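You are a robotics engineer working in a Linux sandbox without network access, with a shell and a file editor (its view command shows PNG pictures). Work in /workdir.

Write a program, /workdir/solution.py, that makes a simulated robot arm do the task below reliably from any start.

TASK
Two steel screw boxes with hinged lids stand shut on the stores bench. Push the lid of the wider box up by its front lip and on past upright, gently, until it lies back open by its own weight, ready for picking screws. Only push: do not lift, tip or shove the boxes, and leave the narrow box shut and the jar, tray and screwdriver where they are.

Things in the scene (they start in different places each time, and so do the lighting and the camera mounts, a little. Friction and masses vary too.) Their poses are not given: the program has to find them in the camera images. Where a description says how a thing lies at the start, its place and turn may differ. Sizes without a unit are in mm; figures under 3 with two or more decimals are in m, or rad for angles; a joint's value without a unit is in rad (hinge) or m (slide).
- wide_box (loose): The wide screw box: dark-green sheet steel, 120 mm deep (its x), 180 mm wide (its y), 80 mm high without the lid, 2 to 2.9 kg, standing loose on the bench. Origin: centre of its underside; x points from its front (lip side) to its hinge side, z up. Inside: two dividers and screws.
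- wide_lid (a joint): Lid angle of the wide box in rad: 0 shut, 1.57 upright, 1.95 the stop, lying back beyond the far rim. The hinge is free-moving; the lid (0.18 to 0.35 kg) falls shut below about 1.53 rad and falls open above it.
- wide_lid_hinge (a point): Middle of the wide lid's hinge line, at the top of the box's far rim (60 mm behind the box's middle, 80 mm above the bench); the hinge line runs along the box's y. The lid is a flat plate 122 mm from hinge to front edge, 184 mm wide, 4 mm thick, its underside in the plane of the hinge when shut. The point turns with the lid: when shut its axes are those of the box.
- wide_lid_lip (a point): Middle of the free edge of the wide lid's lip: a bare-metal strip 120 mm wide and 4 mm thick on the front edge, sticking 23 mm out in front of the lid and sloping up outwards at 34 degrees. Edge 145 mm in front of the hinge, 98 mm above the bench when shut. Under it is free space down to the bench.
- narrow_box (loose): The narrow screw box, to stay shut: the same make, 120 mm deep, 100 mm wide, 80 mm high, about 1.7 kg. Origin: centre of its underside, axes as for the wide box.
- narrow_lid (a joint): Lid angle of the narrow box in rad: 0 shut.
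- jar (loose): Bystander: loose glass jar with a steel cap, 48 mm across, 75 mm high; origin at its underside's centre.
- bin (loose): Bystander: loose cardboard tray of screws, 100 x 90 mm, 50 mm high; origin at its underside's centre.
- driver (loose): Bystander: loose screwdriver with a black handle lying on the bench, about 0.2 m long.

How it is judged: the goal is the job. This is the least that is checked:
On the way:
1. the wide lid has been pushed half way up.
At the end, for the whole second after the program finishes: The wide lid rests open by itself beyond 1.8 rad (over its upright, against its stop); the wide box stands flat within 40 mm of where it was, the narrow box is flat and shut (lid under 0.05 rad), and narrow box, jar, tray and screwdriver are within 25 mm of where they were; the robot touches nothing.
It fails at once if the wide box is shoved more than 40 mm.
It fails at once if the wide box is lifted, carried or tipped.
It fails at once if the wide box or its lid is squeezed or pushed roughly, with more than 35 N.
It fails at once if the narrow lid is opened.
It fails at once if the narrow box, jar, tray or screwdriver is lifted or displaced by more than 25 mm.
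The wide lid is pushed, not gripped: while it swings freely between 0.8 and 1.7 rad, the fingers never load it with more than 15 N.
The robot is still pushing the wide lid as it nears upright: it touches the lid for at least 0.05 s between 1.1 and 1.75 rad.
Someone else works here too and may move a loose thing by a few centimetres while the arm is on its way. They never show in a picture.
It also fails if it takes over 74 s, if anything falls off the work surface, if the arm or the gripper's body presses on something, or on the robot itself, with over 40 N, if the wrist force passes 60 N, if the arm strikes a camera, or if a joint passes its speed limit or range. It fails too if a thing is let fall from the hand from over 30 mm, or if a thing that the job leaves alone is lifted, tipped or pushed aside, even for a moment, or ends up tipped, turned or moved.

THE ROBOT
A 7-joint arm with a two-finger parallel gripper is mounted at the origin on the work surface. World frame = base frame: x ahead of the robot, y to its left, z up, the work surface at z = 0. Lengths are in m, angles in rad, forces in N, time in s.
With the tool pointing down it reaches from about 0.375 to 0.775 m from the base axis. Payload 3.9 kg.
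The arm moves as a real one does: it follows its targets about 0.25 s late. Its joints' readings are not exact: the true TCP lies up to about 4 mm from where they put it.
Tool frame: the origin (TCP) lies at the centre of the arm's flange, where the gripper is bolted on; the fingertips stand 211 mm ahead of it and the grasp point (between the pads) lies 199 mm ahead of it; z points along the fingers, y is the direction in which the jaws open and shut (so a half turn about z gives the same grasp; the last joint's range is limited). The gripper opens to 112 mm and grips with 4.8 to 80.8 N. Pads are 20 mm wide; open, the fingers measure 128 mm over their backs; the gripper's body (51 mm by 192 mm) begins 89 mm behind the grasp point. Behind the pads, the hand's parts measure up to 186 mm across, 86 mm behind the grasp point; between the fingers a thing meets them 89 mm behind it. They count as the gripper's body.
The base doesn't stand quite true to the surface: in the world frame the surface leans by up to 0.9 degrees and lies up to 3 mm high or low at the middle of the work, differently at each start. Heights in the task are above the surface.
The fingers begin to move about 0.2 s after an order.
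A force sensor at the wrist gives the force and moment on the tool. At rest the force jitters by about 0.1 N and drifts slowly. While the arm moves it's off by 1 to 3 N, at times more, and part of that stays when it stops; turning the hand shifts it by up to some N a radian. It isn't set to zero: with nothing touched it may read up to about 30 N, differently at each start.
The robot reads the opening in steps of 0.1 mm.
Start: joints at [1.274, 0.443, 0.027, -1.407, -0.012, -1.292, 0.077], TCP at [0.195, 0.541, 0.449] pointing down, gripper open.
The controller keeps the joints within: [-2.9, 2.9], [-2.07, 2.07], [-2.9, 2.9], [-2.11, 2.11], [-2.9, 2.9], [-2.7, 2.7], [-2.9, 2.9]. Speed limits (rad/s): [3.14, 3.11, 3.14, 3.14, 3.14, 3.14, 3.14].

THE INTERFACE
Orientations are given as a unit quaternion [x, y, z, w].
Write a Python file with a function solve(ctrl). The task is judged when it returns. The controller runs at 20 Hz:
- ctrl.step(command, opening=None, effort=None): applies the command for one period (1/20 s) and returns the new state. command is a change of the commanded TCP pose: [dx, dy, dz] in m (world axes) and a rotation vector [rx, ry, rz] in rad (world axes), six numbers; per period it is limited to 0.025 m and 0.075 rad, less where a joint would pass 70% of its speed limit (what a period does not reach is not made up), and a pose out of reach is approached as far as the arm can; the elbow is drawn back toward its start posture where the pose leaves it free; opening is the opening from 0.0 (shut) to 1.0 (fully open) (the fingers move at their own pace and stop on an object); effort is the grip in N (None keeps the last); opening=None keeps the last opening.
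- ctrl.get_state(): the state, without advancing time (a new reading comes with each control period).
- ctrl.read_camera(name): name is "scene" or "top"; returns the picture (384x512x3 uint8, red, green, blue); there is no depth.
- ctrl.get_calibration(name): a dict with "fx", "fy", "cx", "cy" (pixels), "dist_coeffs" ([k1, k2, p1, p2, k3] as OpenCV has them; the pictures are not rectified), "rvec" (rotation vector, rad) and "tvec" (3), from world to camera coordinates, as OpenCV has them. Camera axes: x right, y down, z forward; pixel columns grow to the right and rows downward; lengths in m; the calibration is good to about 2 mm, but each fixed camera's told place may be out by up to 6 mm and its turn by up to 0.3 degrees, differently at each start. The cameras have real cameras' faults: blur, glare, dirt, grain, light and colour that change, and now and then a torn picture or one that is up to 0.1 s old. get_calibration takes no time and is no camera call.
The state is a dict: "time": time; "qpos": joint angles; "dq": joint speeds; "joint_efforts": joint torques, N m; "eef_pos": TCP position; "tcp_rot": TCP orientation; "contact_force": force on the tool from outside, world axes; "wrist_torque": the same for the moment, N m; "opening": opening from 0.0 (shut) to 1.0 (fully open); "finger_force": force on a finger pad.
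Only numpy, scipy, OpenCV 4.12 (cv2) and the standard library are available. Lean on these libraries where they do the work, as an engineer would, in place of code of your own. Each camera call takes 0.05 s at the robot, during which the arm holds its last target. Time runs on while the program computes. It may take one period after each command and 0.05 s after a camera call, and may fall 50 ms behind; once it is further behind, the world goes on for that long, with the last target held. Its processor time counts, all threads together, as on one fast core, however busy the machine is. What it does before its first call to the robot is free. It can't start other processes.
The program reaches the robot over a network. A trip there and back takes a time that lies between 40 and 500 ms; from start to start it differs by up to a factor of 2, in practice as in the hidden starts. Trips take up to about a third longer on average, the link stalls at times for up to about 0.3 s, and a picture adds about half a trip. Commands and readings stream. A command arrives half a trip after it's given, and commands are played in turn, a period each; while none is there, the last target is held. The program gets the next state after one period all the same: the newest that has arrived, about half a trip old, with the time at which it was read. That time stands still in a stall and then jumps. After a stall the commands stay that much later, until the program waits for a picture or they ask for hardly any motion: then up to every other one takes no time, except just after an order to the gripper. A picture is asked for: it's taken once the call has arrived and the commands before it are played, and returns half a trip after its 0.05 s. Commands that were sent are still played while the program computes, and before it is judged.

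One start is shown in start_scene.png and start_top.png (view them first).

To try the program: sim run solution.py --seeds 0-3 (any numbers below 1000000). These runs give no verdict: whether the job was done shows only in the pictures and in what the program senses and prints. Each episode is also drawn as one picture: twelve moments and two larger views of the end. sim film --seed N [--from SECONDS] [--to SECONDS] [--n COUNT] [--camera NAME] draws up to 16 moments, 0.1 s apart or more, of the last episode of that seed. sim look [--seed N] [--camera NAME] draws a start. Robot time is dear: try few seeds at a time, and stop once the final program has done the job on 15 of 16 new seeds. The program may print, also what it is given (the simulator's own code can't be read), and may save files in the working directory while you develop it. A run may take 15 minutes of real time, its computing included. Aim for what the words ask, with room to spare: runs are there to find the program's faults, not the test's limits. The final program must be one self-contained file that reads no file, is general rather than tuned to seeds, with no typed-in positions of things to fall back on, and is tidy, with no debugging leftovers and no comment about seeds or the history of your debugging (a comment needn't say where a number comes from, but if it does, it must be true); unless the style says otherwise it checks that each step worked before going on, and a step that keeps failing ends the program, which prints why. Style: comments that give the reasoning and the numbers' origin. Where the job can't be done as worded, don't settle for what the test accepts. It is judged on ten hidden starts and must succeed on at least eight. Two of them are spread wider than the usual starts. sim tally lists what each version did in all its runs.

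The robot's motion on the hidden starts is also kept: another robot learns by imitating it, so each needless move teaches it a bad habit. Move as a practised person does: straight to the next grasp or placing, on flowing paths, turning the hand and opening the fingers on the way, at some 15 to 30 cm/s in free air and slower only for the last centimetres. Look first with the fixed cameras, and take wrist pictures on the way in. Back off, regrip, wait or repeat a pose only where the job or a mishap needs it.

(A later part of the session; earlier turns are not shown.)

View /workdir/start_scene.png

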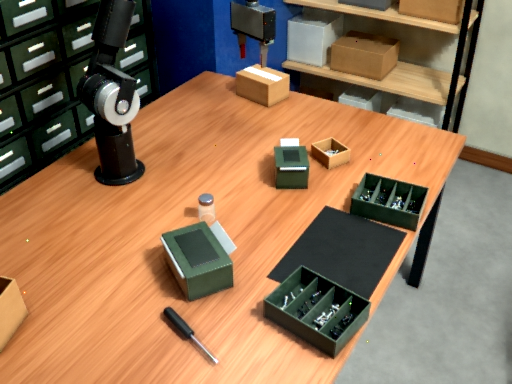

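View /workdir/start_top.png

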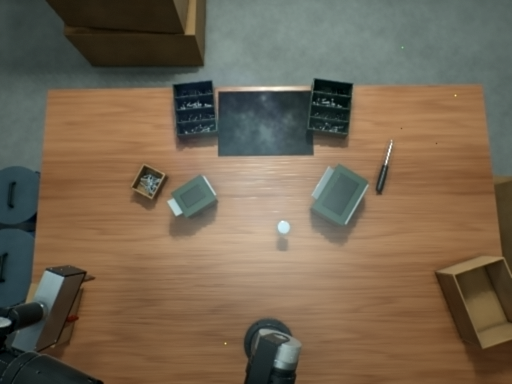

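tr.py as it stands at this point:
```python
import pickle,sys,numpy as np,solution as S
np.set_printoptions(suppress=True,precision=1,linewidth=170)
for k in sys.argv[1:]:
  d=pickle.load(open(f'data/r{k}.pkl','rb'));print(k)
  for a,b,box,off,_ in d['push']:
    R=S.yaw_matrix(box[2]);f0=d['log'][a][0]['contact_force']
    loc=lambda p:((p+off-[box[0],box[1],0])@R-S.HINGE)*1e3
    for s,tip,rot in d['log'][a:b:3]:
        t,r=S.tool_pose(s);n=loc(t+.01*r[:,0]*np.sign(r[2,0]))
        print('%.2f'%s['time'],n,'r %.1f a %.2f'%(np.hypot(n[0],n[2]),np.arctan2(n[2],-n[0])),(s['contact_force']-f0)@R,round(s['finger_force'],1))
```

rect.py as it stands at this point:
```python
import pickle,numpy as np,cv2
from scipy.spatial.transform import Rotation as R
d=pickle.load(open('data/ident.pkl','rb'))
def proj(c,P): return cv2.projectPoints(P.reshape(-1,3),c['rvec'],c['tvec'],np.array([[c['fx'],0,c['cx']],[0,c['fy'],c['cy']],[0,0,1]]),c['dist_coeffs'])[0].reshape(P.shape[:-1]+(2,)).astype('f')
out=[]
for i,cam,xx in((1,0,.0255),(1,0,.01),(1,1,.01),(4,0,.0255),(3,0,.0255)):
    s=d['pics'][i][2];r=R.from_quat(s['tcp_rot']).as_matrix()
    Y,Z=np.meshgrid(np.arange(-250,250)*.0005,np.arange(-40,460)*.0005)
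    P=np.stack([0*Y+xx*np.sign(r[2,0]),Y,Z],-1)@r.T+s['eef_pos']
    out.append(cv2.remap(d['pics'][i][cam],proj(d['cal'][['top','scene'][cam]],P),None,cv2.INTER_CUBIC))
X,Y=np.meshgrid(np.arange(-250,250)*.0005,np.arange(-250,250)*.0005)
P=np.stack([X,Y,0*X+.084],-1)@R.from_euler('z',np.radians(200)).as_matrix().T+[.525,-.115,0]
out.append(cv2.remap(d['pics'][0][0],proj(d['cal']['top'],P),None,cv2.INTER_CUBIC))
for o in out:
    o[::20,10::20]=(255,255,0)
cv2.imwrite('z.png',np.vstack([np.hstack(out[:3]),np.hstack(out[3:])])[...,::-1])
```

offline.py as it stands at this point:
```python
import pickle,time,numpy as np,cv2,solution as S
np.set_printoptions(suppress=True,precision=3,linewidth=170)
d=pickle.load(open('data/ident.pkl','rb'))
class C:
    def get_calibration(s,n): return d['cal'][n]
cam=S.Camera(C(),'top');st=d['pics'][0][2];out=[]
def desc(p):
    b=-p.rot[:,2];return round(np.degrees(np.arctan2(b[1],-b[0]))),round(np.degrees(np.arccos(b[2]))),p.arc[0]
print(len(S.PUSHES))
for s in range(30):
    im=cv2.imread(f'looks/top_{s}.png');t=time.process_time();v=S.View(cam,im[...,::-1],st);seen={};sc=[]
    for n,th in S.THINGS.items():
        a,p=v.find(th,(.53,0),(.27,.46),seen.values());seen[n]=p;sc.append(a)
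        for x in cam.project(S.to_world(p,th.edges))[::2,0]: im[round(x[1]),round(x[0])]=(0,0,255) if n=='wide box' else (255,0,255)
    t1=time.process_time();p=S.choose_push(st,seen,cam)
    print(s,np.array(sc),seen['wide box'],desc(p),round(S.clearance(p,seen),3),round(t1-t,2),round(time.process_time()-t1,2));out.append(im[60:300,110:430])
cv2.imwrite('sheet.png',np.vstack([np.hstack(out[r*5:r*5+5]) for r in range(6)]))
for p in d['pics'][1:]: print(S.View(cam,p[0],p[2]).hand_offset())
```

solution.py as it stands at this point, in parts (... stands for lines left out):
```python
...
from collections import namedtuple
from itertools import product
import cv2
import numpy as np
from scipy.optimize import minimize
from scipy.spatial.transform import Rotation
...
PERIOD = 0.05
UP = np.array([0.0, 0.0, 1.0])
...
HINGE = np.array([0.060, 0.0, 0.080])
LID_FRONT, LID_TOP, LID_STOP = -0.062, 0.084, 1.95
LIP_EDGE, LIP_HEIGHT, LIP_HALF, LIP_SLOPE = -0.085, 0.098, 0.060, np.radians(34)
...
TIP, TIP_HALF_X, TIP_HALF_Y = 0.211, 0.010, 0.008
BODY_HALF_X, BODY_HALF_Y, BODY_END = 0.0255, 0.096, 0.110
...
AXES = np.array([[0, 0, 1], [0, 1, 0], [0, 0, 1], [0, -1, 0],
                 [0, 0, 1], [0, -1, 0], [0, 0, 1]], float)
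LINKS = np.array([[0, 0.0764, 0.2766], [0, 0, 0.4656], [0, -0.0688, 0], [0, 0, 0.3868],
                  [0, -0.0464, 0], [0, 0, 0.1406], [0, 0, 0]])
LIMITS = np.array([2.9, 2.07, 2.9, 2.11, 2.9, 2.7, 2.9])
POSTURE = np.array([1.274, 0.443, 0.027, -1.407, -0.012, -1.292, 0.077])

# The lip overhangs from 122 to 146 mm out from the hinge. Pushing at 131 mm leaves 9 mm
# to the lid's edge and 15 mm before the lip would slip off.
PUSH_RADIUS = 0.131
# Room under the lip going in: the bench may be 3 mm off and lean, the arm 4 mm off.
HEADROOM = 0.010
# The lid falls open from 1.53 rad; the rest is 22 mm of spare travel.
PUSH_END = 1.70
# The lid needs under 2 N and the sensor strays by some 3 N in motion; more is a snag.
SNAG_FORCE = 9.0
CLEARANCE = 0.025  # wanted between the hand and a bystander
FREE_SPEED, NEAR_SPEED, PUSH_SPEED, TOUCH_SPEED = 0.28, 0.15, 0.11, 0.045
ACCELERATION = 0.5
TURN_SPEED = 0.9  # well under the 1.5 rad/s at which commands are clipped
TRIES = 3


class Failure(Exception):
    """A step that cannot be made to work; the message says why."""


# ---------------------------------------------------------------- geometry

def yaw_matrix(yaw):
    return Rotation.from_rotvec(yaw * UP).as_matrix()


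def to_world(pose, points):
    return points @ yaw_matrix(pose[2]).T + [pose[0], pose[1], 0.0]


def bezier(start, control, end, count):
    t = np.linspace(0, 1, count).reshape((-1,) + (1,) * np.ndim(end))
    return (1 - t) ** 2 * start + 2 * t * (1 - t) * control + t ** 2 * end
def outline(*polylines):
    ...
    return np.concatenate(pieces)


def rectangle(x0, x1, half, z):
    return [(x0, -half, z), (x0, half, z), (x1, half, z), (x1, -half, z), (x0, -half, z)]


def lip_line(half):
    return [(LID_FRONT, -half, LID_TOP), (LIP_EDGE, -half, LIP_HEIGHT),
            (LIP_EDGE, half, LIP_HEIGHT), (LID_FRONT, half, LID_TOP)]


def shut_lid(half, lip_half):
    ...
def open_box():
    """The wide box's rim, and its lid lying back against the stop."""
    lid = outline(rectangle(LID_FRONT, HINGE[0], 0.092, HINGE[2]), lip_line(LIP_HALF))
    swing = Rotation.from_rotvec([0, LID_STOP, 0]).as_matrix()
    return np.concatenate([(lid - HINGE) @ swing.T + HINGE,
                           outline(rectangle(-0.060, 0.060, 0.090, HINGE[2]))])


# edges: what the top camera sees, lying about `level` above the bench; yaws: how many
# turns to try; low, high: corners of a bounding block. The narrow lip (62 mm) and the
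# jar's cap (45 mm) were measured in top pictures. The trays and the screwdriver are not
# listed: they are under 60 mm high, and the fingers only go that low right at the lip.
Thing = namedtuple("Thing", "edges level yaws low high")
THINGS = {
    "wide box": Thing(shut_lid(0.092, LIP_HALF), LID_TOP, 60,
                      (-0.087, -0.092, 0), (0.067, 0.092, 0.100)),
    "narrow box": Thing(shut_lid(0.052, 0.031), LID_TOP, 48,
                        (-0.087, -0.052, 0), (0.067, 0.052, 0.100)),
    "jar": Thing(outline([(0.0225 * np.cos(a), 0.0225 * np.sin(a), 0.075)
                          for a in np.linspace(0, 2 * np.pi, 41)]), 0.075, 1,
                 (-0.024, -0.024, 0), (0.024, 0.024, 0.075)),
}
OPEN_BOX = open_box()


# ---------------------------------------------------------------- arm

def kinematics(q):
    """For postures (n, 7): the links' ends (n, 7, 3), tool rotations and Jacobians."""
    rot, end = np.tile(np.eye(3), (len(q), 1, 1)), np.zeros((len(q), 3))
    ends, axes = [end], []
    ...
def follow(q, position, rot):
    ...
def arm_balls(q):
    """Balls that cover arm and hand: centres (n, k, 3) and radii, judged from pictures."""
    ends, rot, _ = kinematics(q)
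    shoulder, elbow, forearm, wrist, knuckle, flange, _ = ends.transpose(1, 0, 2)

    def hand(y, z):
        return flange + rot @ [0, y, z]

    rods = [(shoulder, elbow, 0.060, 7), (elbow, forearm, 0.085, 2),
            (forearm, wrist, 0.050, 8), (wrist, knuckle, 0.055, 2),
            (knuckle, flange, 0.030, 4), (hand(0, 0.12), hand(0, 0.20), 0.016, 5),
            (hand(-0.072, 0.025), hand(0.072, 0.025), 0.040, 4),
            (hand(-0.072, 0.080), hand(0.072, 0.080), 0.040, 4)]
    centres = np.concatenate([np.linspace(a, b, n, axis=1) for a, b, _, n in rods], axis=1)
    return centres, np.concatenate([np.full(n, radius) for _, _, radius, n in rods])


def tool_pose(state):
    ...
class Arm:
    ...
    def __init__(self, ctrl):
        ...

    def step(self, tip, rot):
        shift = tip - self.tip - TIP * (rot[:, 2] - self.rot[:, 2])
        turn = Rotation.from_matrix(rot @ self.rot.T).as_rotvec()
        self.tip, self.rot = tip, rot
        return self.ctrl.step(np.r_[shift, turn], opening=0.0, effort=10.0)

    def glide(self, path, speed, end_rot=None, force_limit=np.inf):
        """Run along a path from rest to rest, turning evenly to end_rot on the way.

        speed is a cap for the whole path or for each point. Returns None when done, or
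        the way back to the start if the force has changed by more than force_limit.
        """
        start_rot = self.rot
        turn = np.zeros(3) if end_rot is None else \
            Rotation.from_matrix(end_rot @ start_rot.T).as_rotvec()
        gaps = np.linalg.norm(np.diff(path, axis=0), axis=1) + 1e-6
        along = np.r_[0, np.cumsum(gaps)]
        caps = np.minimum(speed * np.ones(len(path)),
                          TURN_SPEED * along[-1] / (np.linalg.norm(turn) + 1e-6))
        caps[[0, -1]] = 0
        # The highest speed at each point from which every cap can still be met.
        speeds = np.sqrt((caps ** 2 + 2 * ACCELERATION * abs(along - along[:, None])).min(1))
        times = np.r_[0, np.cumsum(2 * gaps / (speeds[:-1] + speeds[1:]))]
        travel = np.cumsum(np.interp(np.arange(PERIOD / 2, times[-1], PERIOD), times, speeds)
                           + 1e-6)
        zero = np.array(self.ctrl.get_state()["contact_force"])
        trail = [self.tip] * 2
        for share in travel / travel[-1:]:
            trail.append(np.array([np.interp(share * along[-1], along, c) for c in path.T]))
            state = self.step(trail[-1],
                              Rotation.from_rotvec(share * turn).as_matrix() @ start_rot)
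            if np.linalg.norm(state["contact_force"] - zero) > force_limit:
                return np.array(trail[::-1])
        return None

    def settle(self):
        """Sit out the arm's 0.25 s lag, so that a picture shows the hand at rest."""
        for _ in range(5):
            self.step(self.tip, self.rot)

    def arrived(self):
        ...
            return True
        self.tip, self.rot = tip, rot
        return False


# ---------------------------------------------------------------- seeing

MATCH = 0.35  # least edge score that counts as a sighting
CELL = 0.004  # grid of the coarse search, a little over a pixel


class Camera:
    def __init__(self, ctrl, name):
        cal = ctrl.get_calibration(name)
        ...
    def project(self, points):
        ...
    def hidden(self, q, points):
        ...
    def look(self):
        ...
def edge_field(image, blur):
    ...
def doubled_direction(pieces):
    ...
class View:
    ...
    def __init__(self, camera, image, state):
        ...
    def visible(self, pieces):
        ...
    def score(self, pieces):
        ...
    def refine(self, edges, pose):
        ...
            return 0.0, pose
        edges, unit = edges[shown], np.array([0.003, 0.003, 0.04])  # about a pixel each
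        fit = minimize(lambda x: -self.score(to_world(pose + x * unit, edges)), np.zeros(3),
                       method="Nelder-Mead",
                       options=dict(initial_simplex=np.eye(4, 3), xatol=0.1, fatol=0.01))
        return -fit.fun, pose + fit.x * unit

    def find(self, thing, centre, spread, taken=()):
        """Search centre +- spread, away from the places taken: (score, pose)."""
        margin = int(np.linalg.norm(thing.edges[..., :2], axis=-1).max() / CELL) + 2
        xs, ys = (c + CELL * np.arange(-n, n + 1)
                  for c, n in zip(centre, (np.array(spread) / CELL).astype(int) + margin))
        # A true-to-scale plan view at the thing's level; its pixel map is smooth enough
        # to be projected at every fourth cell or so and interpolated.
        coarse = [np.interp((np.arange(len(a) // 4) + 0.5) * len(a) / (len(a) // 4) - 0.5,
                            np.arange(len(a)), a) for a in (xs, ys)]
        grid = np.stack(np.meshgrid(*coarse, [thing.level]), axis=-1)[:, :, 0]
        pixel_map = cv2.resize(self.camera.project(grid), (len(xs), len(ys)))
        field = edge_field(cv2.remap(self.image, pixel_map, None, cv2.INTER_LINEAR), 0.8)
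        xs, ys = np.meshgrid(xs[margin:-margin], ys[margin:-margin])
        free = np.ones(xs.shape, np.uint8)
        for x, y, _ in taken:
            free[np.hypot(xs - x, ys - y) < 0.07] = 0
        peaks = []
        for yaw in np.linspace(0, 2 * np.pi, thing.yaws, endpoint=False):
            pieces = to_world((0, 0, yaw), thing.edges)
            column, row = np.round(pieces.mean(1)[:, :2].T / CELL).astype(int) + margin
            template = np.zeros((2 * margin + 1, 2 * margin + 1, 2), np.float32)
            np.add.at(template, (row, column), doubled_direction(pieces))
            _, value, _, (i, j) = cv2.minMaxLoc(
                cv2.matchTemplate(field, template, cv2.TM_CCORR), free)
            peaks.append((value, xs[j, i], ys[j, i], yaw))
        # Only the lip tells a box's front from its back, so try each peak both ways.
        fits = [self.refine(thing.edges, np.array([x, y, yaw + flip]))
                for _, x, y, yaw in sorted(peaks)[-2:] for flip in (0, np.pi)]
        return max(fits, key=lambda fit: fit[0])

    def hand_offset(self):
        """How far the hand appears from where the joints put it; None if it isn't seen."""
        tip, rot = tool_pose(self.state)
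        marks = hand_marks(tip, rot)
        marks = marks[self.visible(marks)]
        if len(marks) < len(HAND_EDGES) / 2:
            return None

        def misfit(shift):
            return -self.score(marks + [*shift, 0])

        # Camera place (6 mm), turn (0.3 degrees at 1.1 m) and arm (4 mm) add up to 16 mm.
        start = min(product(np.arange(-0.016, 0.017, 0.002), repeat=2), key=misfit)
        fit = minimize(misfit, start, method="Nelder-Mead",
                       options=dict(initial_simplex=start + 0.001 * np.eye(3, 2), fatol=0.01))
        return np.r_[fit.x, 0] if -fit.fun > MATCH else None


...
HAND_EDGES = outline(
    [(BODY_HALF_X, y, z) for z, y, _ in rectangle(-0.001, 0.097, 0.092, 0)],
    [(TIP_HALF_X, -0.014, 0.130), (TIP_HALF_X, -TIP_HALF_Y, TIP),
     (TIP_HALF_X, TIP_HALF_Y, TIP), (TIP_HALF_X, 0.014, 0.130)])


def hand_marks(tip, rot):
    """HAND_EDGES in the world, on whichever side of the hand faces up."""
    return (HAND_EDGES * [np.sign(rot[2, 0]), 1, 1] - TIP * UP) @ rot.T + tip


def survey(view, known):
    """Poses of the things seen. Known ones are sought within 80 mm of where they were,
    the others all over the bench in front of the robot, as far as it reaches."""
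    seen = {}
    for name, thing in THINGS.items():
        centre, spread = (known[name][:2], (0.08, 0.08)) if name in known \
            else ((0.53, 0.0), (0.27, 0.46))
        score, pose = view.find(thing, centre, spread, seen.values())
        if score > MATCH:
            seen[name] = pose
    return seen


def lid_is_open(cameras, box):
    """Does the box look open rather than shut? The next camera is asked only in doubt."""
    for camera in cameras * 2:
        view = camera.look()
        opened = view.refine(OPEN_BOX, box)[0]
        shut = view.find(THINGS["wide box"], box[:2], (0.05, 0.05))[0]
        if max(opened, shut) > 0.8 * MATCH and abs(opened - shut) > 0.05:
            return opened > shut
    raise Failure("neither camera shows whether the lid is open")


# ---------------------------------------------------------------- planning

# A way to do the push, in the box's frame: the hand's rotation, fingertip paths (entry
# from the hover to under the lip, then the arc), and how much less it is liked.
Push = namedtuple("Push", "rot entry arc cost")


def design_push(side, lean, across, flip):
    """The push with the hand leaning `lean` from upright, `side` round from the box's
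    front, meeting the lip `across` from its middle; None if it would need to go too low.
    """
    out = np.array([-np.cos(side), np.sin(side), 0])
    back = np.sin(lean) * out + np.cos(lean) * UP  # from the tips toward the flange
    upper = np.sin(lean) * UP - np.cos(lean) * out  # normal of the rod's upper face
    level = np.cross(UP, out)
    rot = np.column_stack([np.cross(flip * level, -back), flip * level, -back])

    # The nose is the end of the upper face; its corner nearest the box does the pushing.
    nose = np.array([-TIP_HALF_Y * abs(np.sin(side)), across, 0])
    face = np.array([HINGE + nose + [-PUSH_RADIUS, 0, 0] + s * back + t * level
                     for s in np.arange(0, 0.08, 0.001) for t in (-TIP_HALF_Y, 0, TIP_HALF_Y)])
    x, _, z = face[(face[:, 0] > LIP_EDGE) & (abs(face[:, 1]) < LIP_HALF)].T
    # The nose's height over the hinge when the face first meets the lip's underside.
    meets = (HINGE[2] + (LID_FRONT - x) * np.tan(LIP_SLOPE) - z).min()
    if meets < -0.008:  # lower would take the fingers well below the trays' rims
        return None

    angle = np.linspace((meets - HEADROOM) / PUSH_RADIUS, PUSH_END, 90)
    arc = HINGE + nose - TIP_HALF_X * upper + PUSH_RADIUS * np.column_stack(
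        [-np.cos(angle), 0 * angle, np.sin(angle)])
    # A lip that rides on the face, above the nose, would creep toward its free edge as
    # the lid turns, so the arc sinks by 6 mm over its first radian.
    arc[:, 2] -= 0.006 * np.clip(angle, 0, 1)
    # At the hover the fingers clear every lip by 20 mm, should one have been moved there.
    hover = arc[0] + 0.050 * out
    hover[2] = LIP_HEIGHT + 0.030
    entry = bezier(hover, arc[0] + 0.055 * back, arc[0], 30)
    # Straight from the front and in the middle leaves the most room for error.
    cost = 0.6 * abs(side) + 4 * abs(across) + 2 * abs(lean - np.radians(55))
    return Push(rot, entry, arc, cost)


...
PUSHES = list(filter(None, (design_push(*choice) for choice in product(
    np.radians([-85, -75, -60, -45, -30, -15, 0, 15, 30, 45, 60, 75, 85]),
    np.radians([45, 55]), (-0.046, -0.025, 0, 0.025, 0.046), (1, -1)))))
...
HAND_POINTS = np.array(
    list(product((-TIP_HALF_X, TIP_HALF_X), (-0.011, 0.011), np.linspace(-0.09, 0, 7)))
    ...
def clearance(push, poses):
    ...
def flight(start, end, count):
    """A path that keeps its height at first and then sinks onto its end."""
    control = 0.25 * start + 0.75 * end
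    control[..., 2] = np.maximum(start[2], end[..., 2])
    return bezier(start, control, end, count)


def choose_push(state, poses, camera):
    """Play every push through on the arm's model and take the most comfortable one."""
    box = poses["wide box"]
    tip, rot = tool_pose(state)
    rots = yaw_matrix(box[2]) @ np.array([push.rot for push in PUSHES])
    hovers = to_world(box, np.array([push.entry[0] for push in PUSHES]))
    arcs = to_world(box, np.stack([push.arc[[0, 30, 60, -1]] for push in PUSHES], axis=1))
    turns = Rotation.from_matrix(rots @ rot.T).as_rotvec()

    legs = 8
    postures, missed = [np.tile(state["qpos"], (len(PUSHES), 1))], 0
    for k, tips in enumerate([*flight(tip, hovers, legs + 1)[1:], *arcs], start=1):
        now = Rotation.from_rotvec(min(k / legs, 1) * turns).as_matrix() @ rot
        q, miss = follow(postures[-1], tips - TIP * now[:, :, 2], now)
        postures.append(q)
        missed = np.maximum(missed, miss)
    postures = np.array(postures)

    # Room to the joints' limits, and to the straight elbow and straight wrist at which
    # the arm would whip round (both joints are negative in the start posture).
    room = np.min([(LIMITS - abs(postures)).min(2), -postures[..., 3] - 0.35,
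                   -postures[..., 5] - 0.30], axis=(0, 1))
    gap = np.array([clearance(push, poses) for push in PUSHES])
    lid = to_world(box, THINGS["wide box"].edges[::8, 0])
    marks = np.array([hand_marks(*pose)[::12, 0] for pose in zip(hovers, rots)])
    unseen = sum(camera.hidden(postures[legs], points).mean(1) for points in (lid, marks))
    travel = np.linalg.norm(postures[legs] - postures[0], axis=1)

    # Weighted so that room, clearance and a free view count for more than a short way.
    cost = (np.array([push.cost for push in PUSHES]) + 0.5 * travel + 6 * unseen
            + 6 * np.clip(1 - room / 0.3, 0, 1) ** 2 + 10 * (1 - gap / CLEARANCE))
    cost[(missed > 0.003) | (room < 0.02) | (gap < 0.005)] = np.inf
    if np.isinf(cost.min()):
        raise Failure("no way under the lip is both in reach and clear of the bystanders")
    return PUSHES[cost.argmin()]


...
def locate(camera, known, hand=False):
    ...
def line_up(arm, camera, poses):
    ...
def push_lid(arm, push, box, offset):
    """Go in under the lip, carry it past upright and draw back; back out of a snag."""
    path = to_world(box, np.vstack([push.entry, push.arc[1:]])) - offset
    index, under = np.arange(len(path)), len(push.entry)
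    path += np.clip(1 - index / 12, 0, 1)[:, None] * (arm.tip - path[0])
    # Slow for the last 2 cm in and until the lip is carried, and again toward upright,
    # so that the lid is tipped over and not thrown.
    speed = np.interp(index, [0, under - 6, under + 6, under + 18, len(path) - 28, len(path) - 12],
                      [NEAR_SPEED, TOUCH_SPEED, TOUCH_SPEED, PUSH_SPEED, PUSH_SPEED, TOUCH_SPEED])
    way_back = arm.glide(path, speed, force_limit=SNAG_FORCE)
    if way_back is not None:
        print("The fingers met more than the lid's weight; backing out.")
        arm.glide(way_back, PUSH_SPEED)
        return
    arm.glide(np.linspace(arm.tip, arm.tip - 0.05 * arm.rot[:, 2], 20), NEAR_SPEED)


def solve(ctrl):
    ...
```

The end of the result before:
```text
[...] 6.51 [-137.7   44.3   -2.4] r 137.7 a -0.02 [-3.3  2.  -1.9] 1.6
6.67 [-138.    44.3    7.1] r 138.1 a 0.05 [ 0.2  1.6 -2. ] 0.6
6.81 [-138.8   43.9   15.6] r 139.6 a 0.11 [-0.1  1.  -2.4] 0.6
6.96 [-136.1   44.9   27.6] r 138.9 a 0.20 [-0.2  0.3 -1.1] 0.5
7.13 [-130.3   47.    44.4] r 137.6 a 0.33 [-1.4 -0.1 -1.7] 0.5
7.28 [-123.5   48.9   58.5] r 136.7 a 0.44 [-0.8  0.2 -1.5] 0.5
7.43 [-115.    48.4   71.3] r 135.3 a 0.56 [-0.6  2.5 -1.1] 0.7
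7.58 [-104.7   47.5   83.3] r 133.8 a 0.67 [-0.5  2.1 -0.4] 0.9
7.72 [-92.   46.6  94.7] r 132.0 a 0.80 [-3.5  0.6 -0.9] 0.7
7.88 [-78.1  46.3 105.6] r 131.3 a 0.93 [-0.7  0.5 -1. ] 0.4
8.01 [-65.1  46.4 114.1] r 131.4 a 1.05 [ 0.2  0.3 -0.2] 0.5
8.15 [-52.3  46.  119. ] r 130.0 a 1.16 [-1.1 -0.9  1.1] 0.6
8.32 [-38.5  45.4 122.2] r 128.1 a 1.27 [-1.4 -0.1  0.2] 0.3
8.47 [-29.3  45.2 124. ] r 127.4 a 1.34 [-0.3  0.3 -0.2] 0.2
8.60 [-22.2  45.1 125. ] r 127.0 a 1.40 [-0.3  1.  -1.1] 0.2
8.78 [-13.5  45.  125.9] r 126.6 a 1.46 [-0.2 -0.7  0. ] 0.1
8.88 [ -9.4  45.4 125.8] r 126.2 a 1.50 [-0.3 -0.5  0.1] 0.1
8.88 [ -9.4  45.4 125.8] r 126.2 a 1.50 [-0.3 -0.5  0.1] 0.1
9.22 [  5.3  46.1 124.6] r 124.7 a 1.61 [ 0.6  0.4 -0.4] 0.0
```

```bash
cd /workdir; python3 - <<'E'
s=open('solution.py').read()
s=s.replace('''    # A lip that rides on the face, above the nose, would creep toward its free edge as
    # the lid turns, so the arc sinks by 6 mm over its first radian.
    arc[:, 2] -= 0.006 * np.clip(angle, 0, 1)
''','''    # The pads slide freely outward along the sloping lip but wedge if driven inward, as
    # they would be on a high bench. So the arc widens by 4 mm on the way up.
    arc[:, 2] += 0.004 * np.sin(np.clip(2 * angle, 0, np.pi / 2))
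''')
s=s.replace('''Pushing at 131 mm leaves 9 mm
# to the lid's edge and 15 mm before the lip would slip off.
PUSH_RADIUS = 0.131''','''Pushing at 130 mm leaves 8 mm
# to the lid's edge and 16 mm before the lip would slip off.
PUSH_RADIUS = 0.130''')
open('solution.py','w').write(s)
E
cat > margins.py <<'E'
import pickle,sys,glob,numpy as np,cv2,solution as S
np.set_printoptions(suppress=True,precision=2,linewidth=170)
W=S.THINGS['wide box'];out=[]
for k in sys.argv[1:]:
    d=pickle.load(open(f'data/r{k}.pkl','rb'))
    class C:
        def get_calibration(s,n): return d['cal'][n]
    V=[S.View(S.Camera(C(),n),im,st) for n,im,st in d['views']]
    a,b,box,off,i=d['push'][-1];v=V[i];first=S.survey(V[0],{})
    m=S.hand_marks(*S.tool_pose(v.state));vis=v.visible(m)
    e=V[-1];op=e.refine(S.OPEN_BOX,box);hov={**first,**S.survey(v,first)}
    ff=np.array([l[0]['finger_force'] for l in d['log'][a:b]]);R=S.yaw_matrix(box[2])
    n=np.array([(S.tool_pose(l[0])[0]+.01*l[2][:,0]*np.sign(l[2][2,0])+off-[box[0],box[1],0])@R-S.HINGE for l in d['log'][a:b]]);an=np.arctan2(n[:,2],-n[:,0]);j=an.argmin();an,ff0,ff=an[j:],ff[:j],ff[j:]
    sel=(an>.15)&(an<.6)
    mv={}
    if e.camera.name=='top':
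      for nm in('narrow box','jar'):
        sc,p=e.find(S.THINGS[nm],hov[nm][:2],(.02,.02));mv[nm[0]]=(round(sc,2),round(1e3*float(np.linalg.norm(p[:2]-hov[nm][:2])),1))
    print(k,'n',len(V),'box %.2f flip %.2f vis %.2f'%(v.refine(W.edges,box)[0],v.refine(W.edges,box+[0,0,np.pi])[0],v.visible(S.to_world(box,W.edges)).mean()),'hand %.2f vis %.2f'%(v.score(m[vis]+off),vis.mean()),
     '| open@shut %.2f'%v.refine(S.OPEN_BOX,box)[0],'end open %.2f shut %.2f'%(op[0],e.find(W,box[:2],(.05,.05))[0]),(op[1]-box)*[1e3,1e3,57],mv,'| ff in %.1f min %.2f max %.1f last %.2f'%(ff0.max(),ff[sel].min(),ff.max(),an[ff>.02].max()))
    for vv,E,im in((v,[m+off,S.to_world(box,W.edges)],d['views'][i][1]),(e,[S.to_world(op[1],S.OPEN_BOX)],d['views'][-1][1])):
        c=vv.camera.project(S.to_world(box,np.array([[-.04,0,.1]])))[0].astype(int)-66
        o=cv2.resize(im[c[1]:c[1]+133,c[0]:c[0]+133,::-1],None,fx=3,fy=3,interpolation=cv2.INTER_CUBIC)
        for x in E:
            for p,s in zip(vv.camera.project(x.mean(1))[::2],vv.visible(x)[::2]): cv2.circle(o,tuple(np.round((p-c)*3+1).astype(int).tolist()),1,(0,0,255) if s else (255,200,0),-1)
        out.append(o)
while len(out)%4: out.append(out[0]*0)
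cv2.imwrite('z.png',np.vstack([np.hstack(out[r:r+4]) for r in range(0,len(out),4)]))
E
python3 margins.py 28319 49839 58230
cat > sweep.py <<'E'
import pickle,numpy as np,cv2
src=open('solution.py').read().replace("    return PUSHES[cost.argmin()]","    i=cost.argmin(); global INFO; INFO=(room[i],unseen[i],travel[i],camera.hidden(postures[legs][i:i+1],lid).mean())\n    return PUSHES[i]")
exec(src)
np.set_printoptions(suppress=True,precision=2,linewidth=170)
d=pickle.load(open('data/ident.pkl','rb'))
class C:
    def get_calibration(s,n): return d['cal'][n]
cam=Camera(C(),'top');st=d['pics'][0][2]
for x in(.42,.48,.55,.62,.67):
  for y in(-.33,-.2,0,.2,.33):
    r=[];f=0
    for a in np.arange(24)*np.pi/12:
        try: choose_push(st,{'wide box':np.array([x,y,a])},cam);r.append(INFO)
        except Failure:f+=1
    r=np.array(r);print(x,y,'fail',f,'room %.2f'%r[:,0].min(),r[:,1:].max(0))
W=THINGS['wide box'];m=[]
for s in range(30):
    v=View(cam,cv2.imread(f'looks/top_{s}.png')[...,::-1],st);a,p=v.find(W,(.53,0),(.27,.46));m.append((a,v.refine(W.edges,p+[0,0,np.pi])[0],v.find(W,(.53,0),(.27,.46),[p])[0]))
print(np.array(m).T)
E
OMP_NUM_THREADS=1 python3 sweep.py
```

View /workdir/z.png

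```text
28319 n 3 box 0.53 flip 0.42 vis 0.89 hand 0.71 vis 0.83 | open@shut 0.36 end open 0.52 shut 0.37 [2.66 1.53 1.5 ] {'n': (0.0, 16.0), 'j': (np.float64(0.77), 1.7)} | ff in 0.0 min 0.52 max 2.5 last 1.62
49839 n 3 box 0.63 flip 0.56 vis 1.00 hand 0.82 vis 1.00 | open@shut 0.48 end open 0.63 shut 0.44 [0.36 0.33 0.23] {'n': (np.float64(0.33), 22.6), 'j': (np.float64(0.85), 0.1)} | ff in 0.0 min 0.74 max 1.1 last 1.57
58230 n 3 box 0.73 flip 0.59 vis 1.00 hand 0.82 vis 1.00 | open@shut 0.44 end open 0.61 shut 0.35 [3.53 0.53 0.79] {'n': (np.float64(0.63), 0.1), 'j': (np.float64(0.86), 0.8)} | ff in 0.0 min 0.46 max 1.6 last 1.50
0.42 -0.33 fail 1 room 0.19 [0.57 2.95 0.04]
0.42 -0.2 fail 1 room 0.24 [0.8  2.56 0.1 ]
0.42 0 fail 0 room 0.12 [1.05 3.41 0.1 ]
0.42 0.2 fail 0 room 0.17 [0.24 3.12 0.  ]
0.42 0.33 fail 0 room 0.23 [0.05 2.93 0.  ]
0.48 -0.33 fail 0 room 0.10 [0.29 2.94 0.  ]
0.48 -0.2 fail 0 room 0.17 [0.67 2.7  0.  ]
0.48 0 fail 0 room 0.12 [0.24 3.34 0.  ]
0.48 0.2 fail 0 room 0.22 [0.14 3.08 0.04]
0.48 0.33 fail 0 room 0.26 [0.   2.95 0.  ]
0.55 -0.33 fail 0 room 0.05 [0.24 3.33 0.  ]
0.55 -0.2 fail 0 room 0.28 [0.38 2.71 0.  ]
0.55 0 fail 0 room 0.19 [0.1  3.26 0.  ]
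0.55 0.2 fail 0 room 0.23 [0.05 2.21 0.  ]
0.55 0.33 fail 0 room 0.26 [0.05 2.67 0.  ]
0.62 -0.33 fail 1 room 0.12 [0.1  3.31 0.  ]
0.62 -0.2 fail 0 room 0.21 [0.14 3.19 0.  ]
0.62 0 fail 0 room 0.24 [0.14 3.18 0.  ]
0.62 0.2 fail 0 room 0.25 [0.   2.78 0.  ]
0.62 0.33 fail 1 room 0.24 [0.   2.71 0.  ]
0.67 -0.33 fail 2 room 0.13 [0.   3.26 0.  ]
0.67 -0.2 fail 1 room 0.21 [0.14 3.19 0.  ]
0.67 0 fail 1 room 0.27 [0.   2.52 0.  ]
0.67 0.2 fail 1 room 0.28 [0.   2.35 0.  ]
0.67 0.33 fail 2 room 0.25 [0.   2.23 0.  ]
[[0.63 0.69 0.7  0.69 0.65 0.72 0.59 0.72 0.71 0.64 0.69 0.71 0.6  0.59 0.69 0.76 0.67 0.69 0.68 0.76 0.68 0.74 0.72 0.75 0.68 0.65 0.7  0.72 0.7  0.73]
 [0.54 0.52 0.55 0.63 0.56 0.6  0.5  0.56 0.65 0.52 0.55 0.54 0.54 0.44 0.59 0.61 0.51 0.6  0.58 0.62 0.51 0.59 0.56 0.62 0.59 0.56 0.62 0.58 0.57 0.59]
 [0.4  0.46 0.38 0.52 0.39 0.4  0.31 0.46 0.45 0.31 0.44 0.39 0.43 0.35 0.46 0.5  0.33 0.41 0.41 0.42 0.42 0.47 0.44 0.5  0.49 0.4  0.4  0.52 0.41 0.46]]
```

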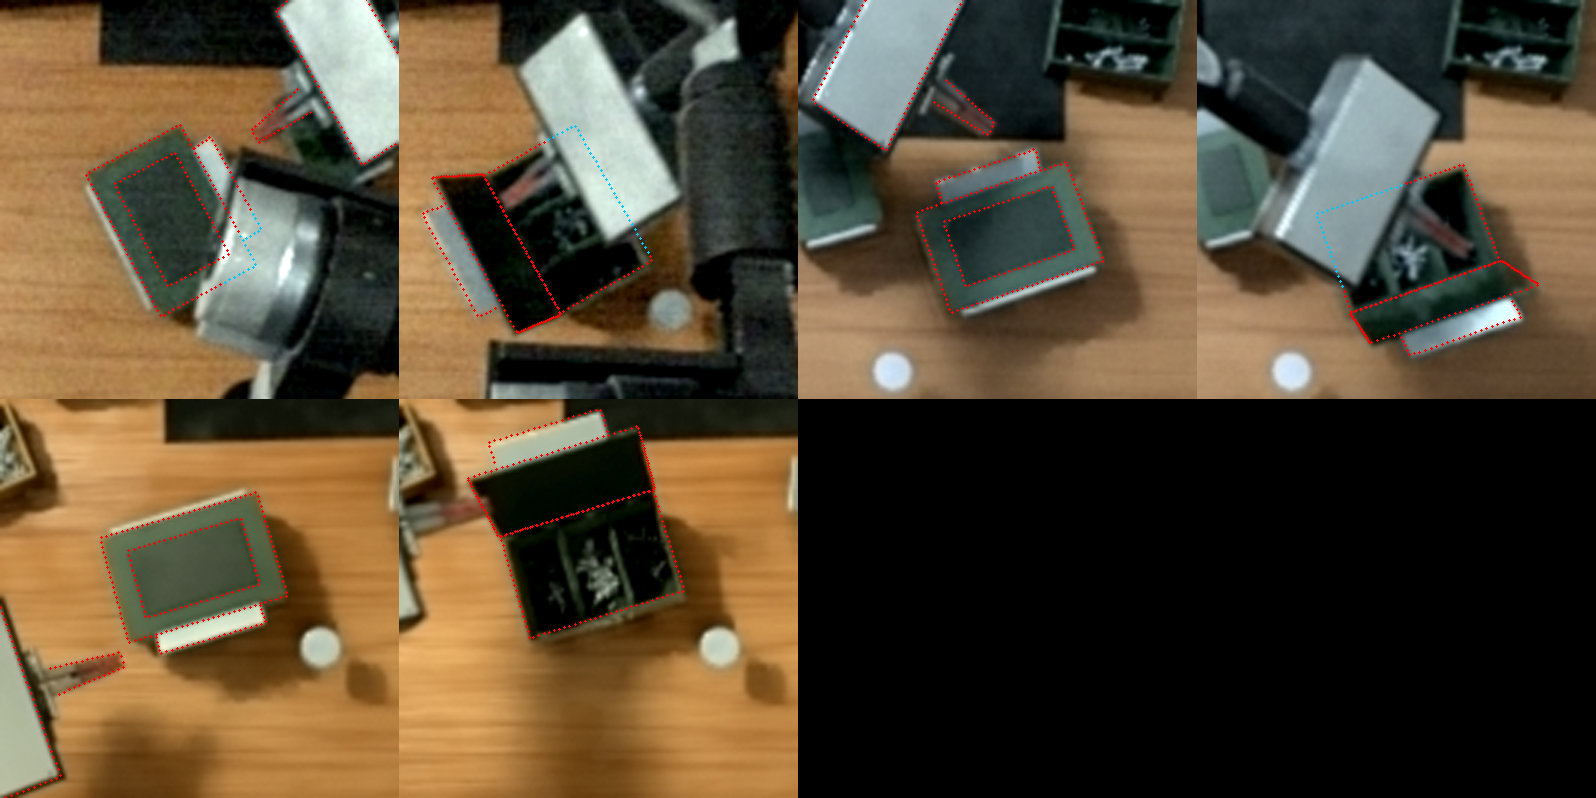

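```bash
cd /workdir; python3 - <<'E'
s=open('solution.py').read()
def rep(a,b):
    global s
    assert s.count(a)==1,a
    s=s.replace(a,b)
def between(a,b,new):
    global s
    i=s.index(a);j=s.index(b,i);s=s[:i]+new+s[j:]
between('def lip_line','# edges: what','''def lip_lines(half):
    """The lip's outline, counted three times: it tells front from back, shut from open."""
    return 3 * [[(LID_FRONT, -half, LID_TOP), (LIP_EDGE, -half, LIP_HEIGHT),
                 (LIP_EDGE, half, LIP_HEIGHT), (LID_FRONT, half, LID_TOP)]]


def shut_lid(half, lip_half):
    """Plate and lip, with the dark panel and the hinge rod as measured in top pictures."""
    return outline(rectangle(LID_FRONT, HINGE[0], half, LID_TOP), *lip_lines(lip_half),
                   rectangle(-0.041, 0.037, half - 0.026, LID_TOP),
                   [(0.067, 0.011 - half, HINGE[2]), (0.067, half - 0.011, HINGE[2])])


def open_box():
    """The wide box's rim, and its lid lying back against the stop."""
    lid = outline(rectangle(LID_FRONT, HINGE[0], 0.092, HINGE[2]), *lip_lines(LIP_HALF))
    swing = Rotation.from_rotvec([0, LID_STOP, 0]).as_matrix()
    return np.concatenate([(lid - HINGE) @ swing.T + HINGE,
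                           outline(rectangle(-0.060, 0.060, 0.090, HINGE[2]))])


''')
between('# edges: what','OPEN_BOX = ','''# edges: what the top camera sees, lying about `level` above the bench; yaws: how many
# turns to try; match: the least edge score that counts as a sighting (a small circle is
# more easily matched by chance); low, high: corners of a bounding block. The narrow lip
# (62 mm) and the jar's cap (45 mm) were measured in top pictures. The trays and the
# screwdriver are not listed: they are under 60 mm high, and the fingers only go that low
# right at the lip.
Thing = namedtuple("Thing", "edges level yaws match low high")
THINGS = {
    "wide box": Thing(shut_lid(0.092, LIP_HALF), LID_TOP, 60, 0.42,
                      (-0.087, -0.092, 0), (0.067, 0.092, 0.100)),
    "narrow box": Thing(shut_lid(0.052, 0.031), LID_TOP, 48, 0.42,
                        (-0.087, -0.052, 0), (0.067, 0.052, 0.100)),
    "jar": Thing(outline([(0.0225 * np.cos(a), 0.0225 * np.sin(a), 0.075)
                          for a in np.linspace(0, 2 * np.pi, 41)]), 0.075, 1, 0.60,
                 (-0.024, -0.024, 0), (0.024, 0.024, 0.075)),
}
''')
rep("MATCH = 0.35  # least edge score that counts as a sighting","HAND_MATCH = 0.45  # least edge score for the hand, which scores about 0.8 in plain view")
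rep("-fit.fun > MATCH","-fit.fun > HAND_MATCH")
rep('''    def find(self, thing, centre, spread, taken=()):
        """Search centre +- spread, away from the places taken: (score, pose)."""
''','''    def find(self, thing, last=None, taken=()):
        """Search for a thing, away from the places taken: (score, pose).

        One seen before can only have been nudged, so it is sought within 80 mm and
        0.8 rad of its last pose; a new one all over the bench ahead of the robot.
        """
        yaws = np.linspace(0, 2 * np.pi, thing.yaws, endpoint=False)
        if last is None:
            centre, spread = (0.53, 0.0), (0.27, 0.46)
        else:
            centre, spread = last[:2], (0.08, 0.08)
            yaws = last[2] + yaws[np.cos(yaws) > np.cos(0.8)]
''')
rep("for yaw in np.linspace(0, 2 * np.pi, thing.yaws, endpoint=False):","for yaw in yaws:")
between("        # Only the lip tells","        return max(fits",'''        # The coarse grid can rank near-equal peaks wrongly, so polish the best three.
        fits = [self.refine(thing.edges, np.array(peak[1:])) for peak in sorted(peaks)[-3:]]
''')
between("def survey","# ---------------------------------------------------------------- planning",'''def survey(view, known):
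    """Poses of the things seen in a top picture, given those known from before."""
    seen = {}
    for name, thing in THINGS.items():
        score, pose = view.find(thing, known.get(name), seen.values())
        if score > thing.match:
            seen[name] = pose
    return seen


def lid_is_open(cameras, box):
    """Does the box look open rather than shut? The next camera is asked only in doubt."""
    wide = THINGS["wide box"]
    for camera in cameras * 2:
        view = camera.look()
        opened, shut = view.refine(OPEN_BOX, box)[0], view.find(wide, box)[0]
        if max(opened, shut) > wide.match and abs(opened - shut) > 0.08:
            return opened > shut
    raise Failure("neither camera shows whether the lid is open")


''')
rep('''    rods = [(shoulder, elbow, 0.060, 7), (elbow, forearm, 0.085, 2),''','''    motor = elbow + 1.6 * (forearm - elbow)  # the elbow's drum sticks out past the forearm
    rods = [(shoulder, elbow, 0.060, 7), (elbow, motor, 0.085, 3),''')
rep('''    """A path that keeps its height at first and then sinks onto its end."""
    control = 0.25 * start + 0.75 * end
''','''    """A path that keeps its height at first and then sinks onto its end."""
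    control = 0.25 * start + 0.75 * end
    # A long chord would cut inside the arm's least reach (0.375 m), so near the base the
    # path bows outward, by an amount that vanishes for short hops.
    radius = np.linalg.norm(control[..., :2], axis=-1, keepdims=True)
    length = np.linalg.norm(end - start, axis=-1, keepdims=True)
    control[..., :2] *= 1 + np.clip(0.52 - radius, 0, 0.4 * length ** 2) / radius
''')
rep("if meets < -0.008:","if meets < -0.010:")
# watch callback
rep("end_rot=None, force_limit=np.inf):","end_rot=None, watch=lambda state: None):")
rep('''        speed is a cap for the whole path or for each point. Returns None when done, or
        the way back to the start if the force has changed by more than force_limit.
''','''        speed is a cap for the whole path or for each point. watch sees every new state
        and may break the move off by raising.
''')
between('        zero = np.array(self.ctrl','    def settle','''        for share in travel / travel[-1:]:
            tip = np.array([np.interp(share * along[-1], along, c) for c in path.T])
            watch(self.step(tip, Rotation.from_rotvec(share * turn).as_matrix() @ start_rot))

''')
rep('''the message says why."""
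''','''the message says why."""


class Snag(Exception):
    """The fingers have met more than the lid's weight."""


class Miss(Exception):
    """The fingers have risen past the lip without feeling it."""
''')
rep('''SNAG_FORCE = 9.0
''','''SNAG_FORCE = 10.0
LIP_FELT = 0.1  # a pad reads 0 in free air and about 0.5 under the lip
''')
between('    way_back = arm.glide','def solve','''    zero = np.array(arm.ctrl.get_state()["contact_force"])
    trail, felt = [arm.tip, arm.tip], False

    def watch(state):
        nonlocal felt
        trail.append(arm.tip)
        felt = felt or state["finger_force"] > LIP_FELT
        if np.linalg.norm(state["contact_force"] - zero) > SNAG_FORCE:
            raise Snag
        # Only the arc rises above the hover, and by then the lip should be riding on it.
        if not felt and tool_pose(state)[0][2] > path[0, 2] + 0.010:
            raise Miss

    try:
        arm.glide(path, speed, watch=watch)
        arm.glide(np.linspace(arm.tip, arm.tip - 0.05 * arm.rot[:, 2], 20), NEAR_SPEED)
    except Snag:
        print("The fingers met more than the lid's weight; backing out.")
        arm.glide(np.array(trail[::-1]), PUSH_SPEED)  # this also sets a carried lid down
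    except Miss:
        print("The fingers missed the lip.")


''')
open('solution.py','w').write(s)
E
sed -i 's/hov\[nm\]\[:2\],(.02,.02)/hov[nm]/; s/W,box\[:2\],(.05,.05)/W,box/; s/round(sc,2)/round(float(sc),2)/' margins.py
sed -i 's/W,(.53,0),(.27,.46)/W,None/g; s/\[p\])\[0\]))/[p])[0],v.find(THINGS["narrow box"],None,[p])[0],p[2]%6.283))/' sweep.py
python3 margins.py 28319 49839 58230; OMP_NUM_THREADS=1 python3 sweep.py
python3 - <<'E'
import pickle,numpy as np,cv2,solution as S
out=[]
d=pickle.load(open('data/ident.pkl','rb'));e=pickle.load(open('data/r28319.pkl','rb'))
for cal,im,st in [(d['cal'],d['pics'][i][0],d['pics'][i][2]) for i in(1,3,4,5)]+[(e['cal'],v[1],v[2]) for v in e['views'][1:]]:
    class C:
        def get_calibration(s,n): return cal[n]
    cam=S.Camera(C(),'top');P=np.stack(np.meshgrid(np.arange(0,1,.012),np.arange(-.7,.7,.012),[.084]),-1).reshape(-1,3)
    o=im[...,::-1].copy()
    for p in cam.project(P[cam.hidden(np.array([st['qpos']]),P)[0]]): cv2.circle(o,tuple(p.round().astype(int).tolist()),0,(0,255,255))
    out.append(o)
cv2.imwrite('z.png',np.vstack([np.hstack(out[:3]),np.hstack(out[3:])]))
E
```

View /workdir/z.png

```text
28319 n 3 box 0.51 flip 0.27 vis 0.87 hand 0.71 vis 0.83 | open@shut 0.29 end open 0.49 shut 0.43 [1.5  2.63 0.89] {'n': (0.0, 80.4), 'j': (0.77, 1.6)} | ff in 0.0 min 0.52 max 2.5 last 1.62
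49839 n 3 box 0.63 flip 0.44 vis 1.00 hand 0.82 vis 1.00 | open@shut 0.42 end open 0.66 shut 0.40 [ 0.06 -0.34  0.29] {'n': (0.0, 14.4), 'j': (0.85, 0.6)} | ff in 0.0 min 0.74 max 1.1 last 1.57
58230 n 3 box 0.75 flip 0.44 vis 1.00 hand 0.82 vis 1.00 | open@shut 0.36 end open 0.63 shut 0.30 [3.16 0.58 0.76] {'n': (0.61, 0.0), 'j': (0.85, 0.7)} | ff in 0.0 min 0.46 max 1.6 last 1.50
0.42 -0.33 fail 0 room 0.04 [0.57 2.93 0.03]
0.42 -0.2 fail 0 room 0.14 [0.48 3.65 0.06]
0.42 0 fail 0 room 0.22 [0.38 3.47 0.04]
0.42 0.2 fail 0 room 0.20 [0.24 3.15 0.  ]
0.42 0.33 fail 0 room 0.26 [0.05 2.93 0.  ]
0.48 -0.33 fail 0 room 0.10 [0.43 2.94 0.07]
0.48 -0.2 fail 0 room 0.15 [0.38 3.57 0.  ]
0.48 0 fail 0 room 0.13 [0.19 3.35 0.  ]
0.48 0.2 fail 0 room 0.24 [0.08 3.05 0.03]
0.48 0.33 fail 0 room 0.29 [0.03 2.95 0.03]
0.55 -0.33 fail 0 room 0.10 [0.24 3.49 0.  ]
0.55 -0.2 fail 0 room 0.15 [0.24 3.44 0.  ]
0.55 0 fail 0 room 0.24 [0.05 3.26 0.  ]
0.55 0.2 fail 0 room 0.23 [0.05 3.05 0.03]
0.55 0.33 fail 0 room 0.26 [0.05 2.67 0.  ]
0.62 -0.33 fail 1 room 0.12 [0.05 3.41 0.  ]
0.62 -0.2 fail 0 room 0.21 [0.14 3.19 0.01]
0.62 0 fail 0 room 0.24 [0.   3.17 0.  ]
0.62 0.2 fail 0 room 0.25 [0.   2.78 0.  ]
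0.62 0.33 fail 1 room 0.24 [0.   2.71 0.  ]
0.67 -0.33 fail 2 room 0.13 [0.   3.26 0.  ]
0.67 -0.2 fail 1 room 0.21 [0.14 3.19 0.  ]
0.67 0 fail 1 room 0.27 [0.   2.52 0.  ]
0.67 0.2 fail 1 room 0.28 [0.   2.35 0.  ]
0.67 0.33 fail 2 room 0.25 [0.   2.23 0.  ]
[[0.67 0.73 0.71 0.68 0.69 0.76 0.6  0.75 0.7  0.68 0.7  0.72 0.61 0.64 0.7  0.77 0.71 0.7  0.68 0.78 0.73 0.74 0.74 0.77 0.69 0.67 0.71 0.74 0.76 0.75]
 [0.44 0.32 0.38 0.51 0.45 0.47 0.38 0.39 0.53 0.37 0.36 0.33 0.42 0.3  0.47 0.46 0.36 0.42 0.42 0.47 0.3  0.42 0.36 0.45 0.42 0.43 0.5  0.41 0.43 0.45]
 [0.47 0.48 0.41 0.5  0.44 0.48 0.39 0.48 0.42 0.34 0.46 0.4  0.5  0.37 0.48 0.48 0.37 0.43 0.39 0.5  0.4  0.55 0.49 0.47 0.48 0.41 0.46 0.57 0.45 0.51]
 [0.72 0.68 0.63 0.7  0.66 0.68 0.5  0.69 0.74 0.57 0.6  0.49 0.71 0.52 0.65 0.68 0.55 0.69 0.68 0.7  0.68 0.71 0.71 0.7  0.68 0.64 0.67 0.6  0.73 0.59]
 [0.03 1.14 2.08 3.49 0.68 1.78 5.13 0.83 6.21 4.69 5.09 4.66 1.3  1.28 1.36 4.48 4.16 5.21 0.43 3.63 4.71 5.37 5.89 6.12 4.45 1.24 0.73 4.82 2.61 0.31]]
```

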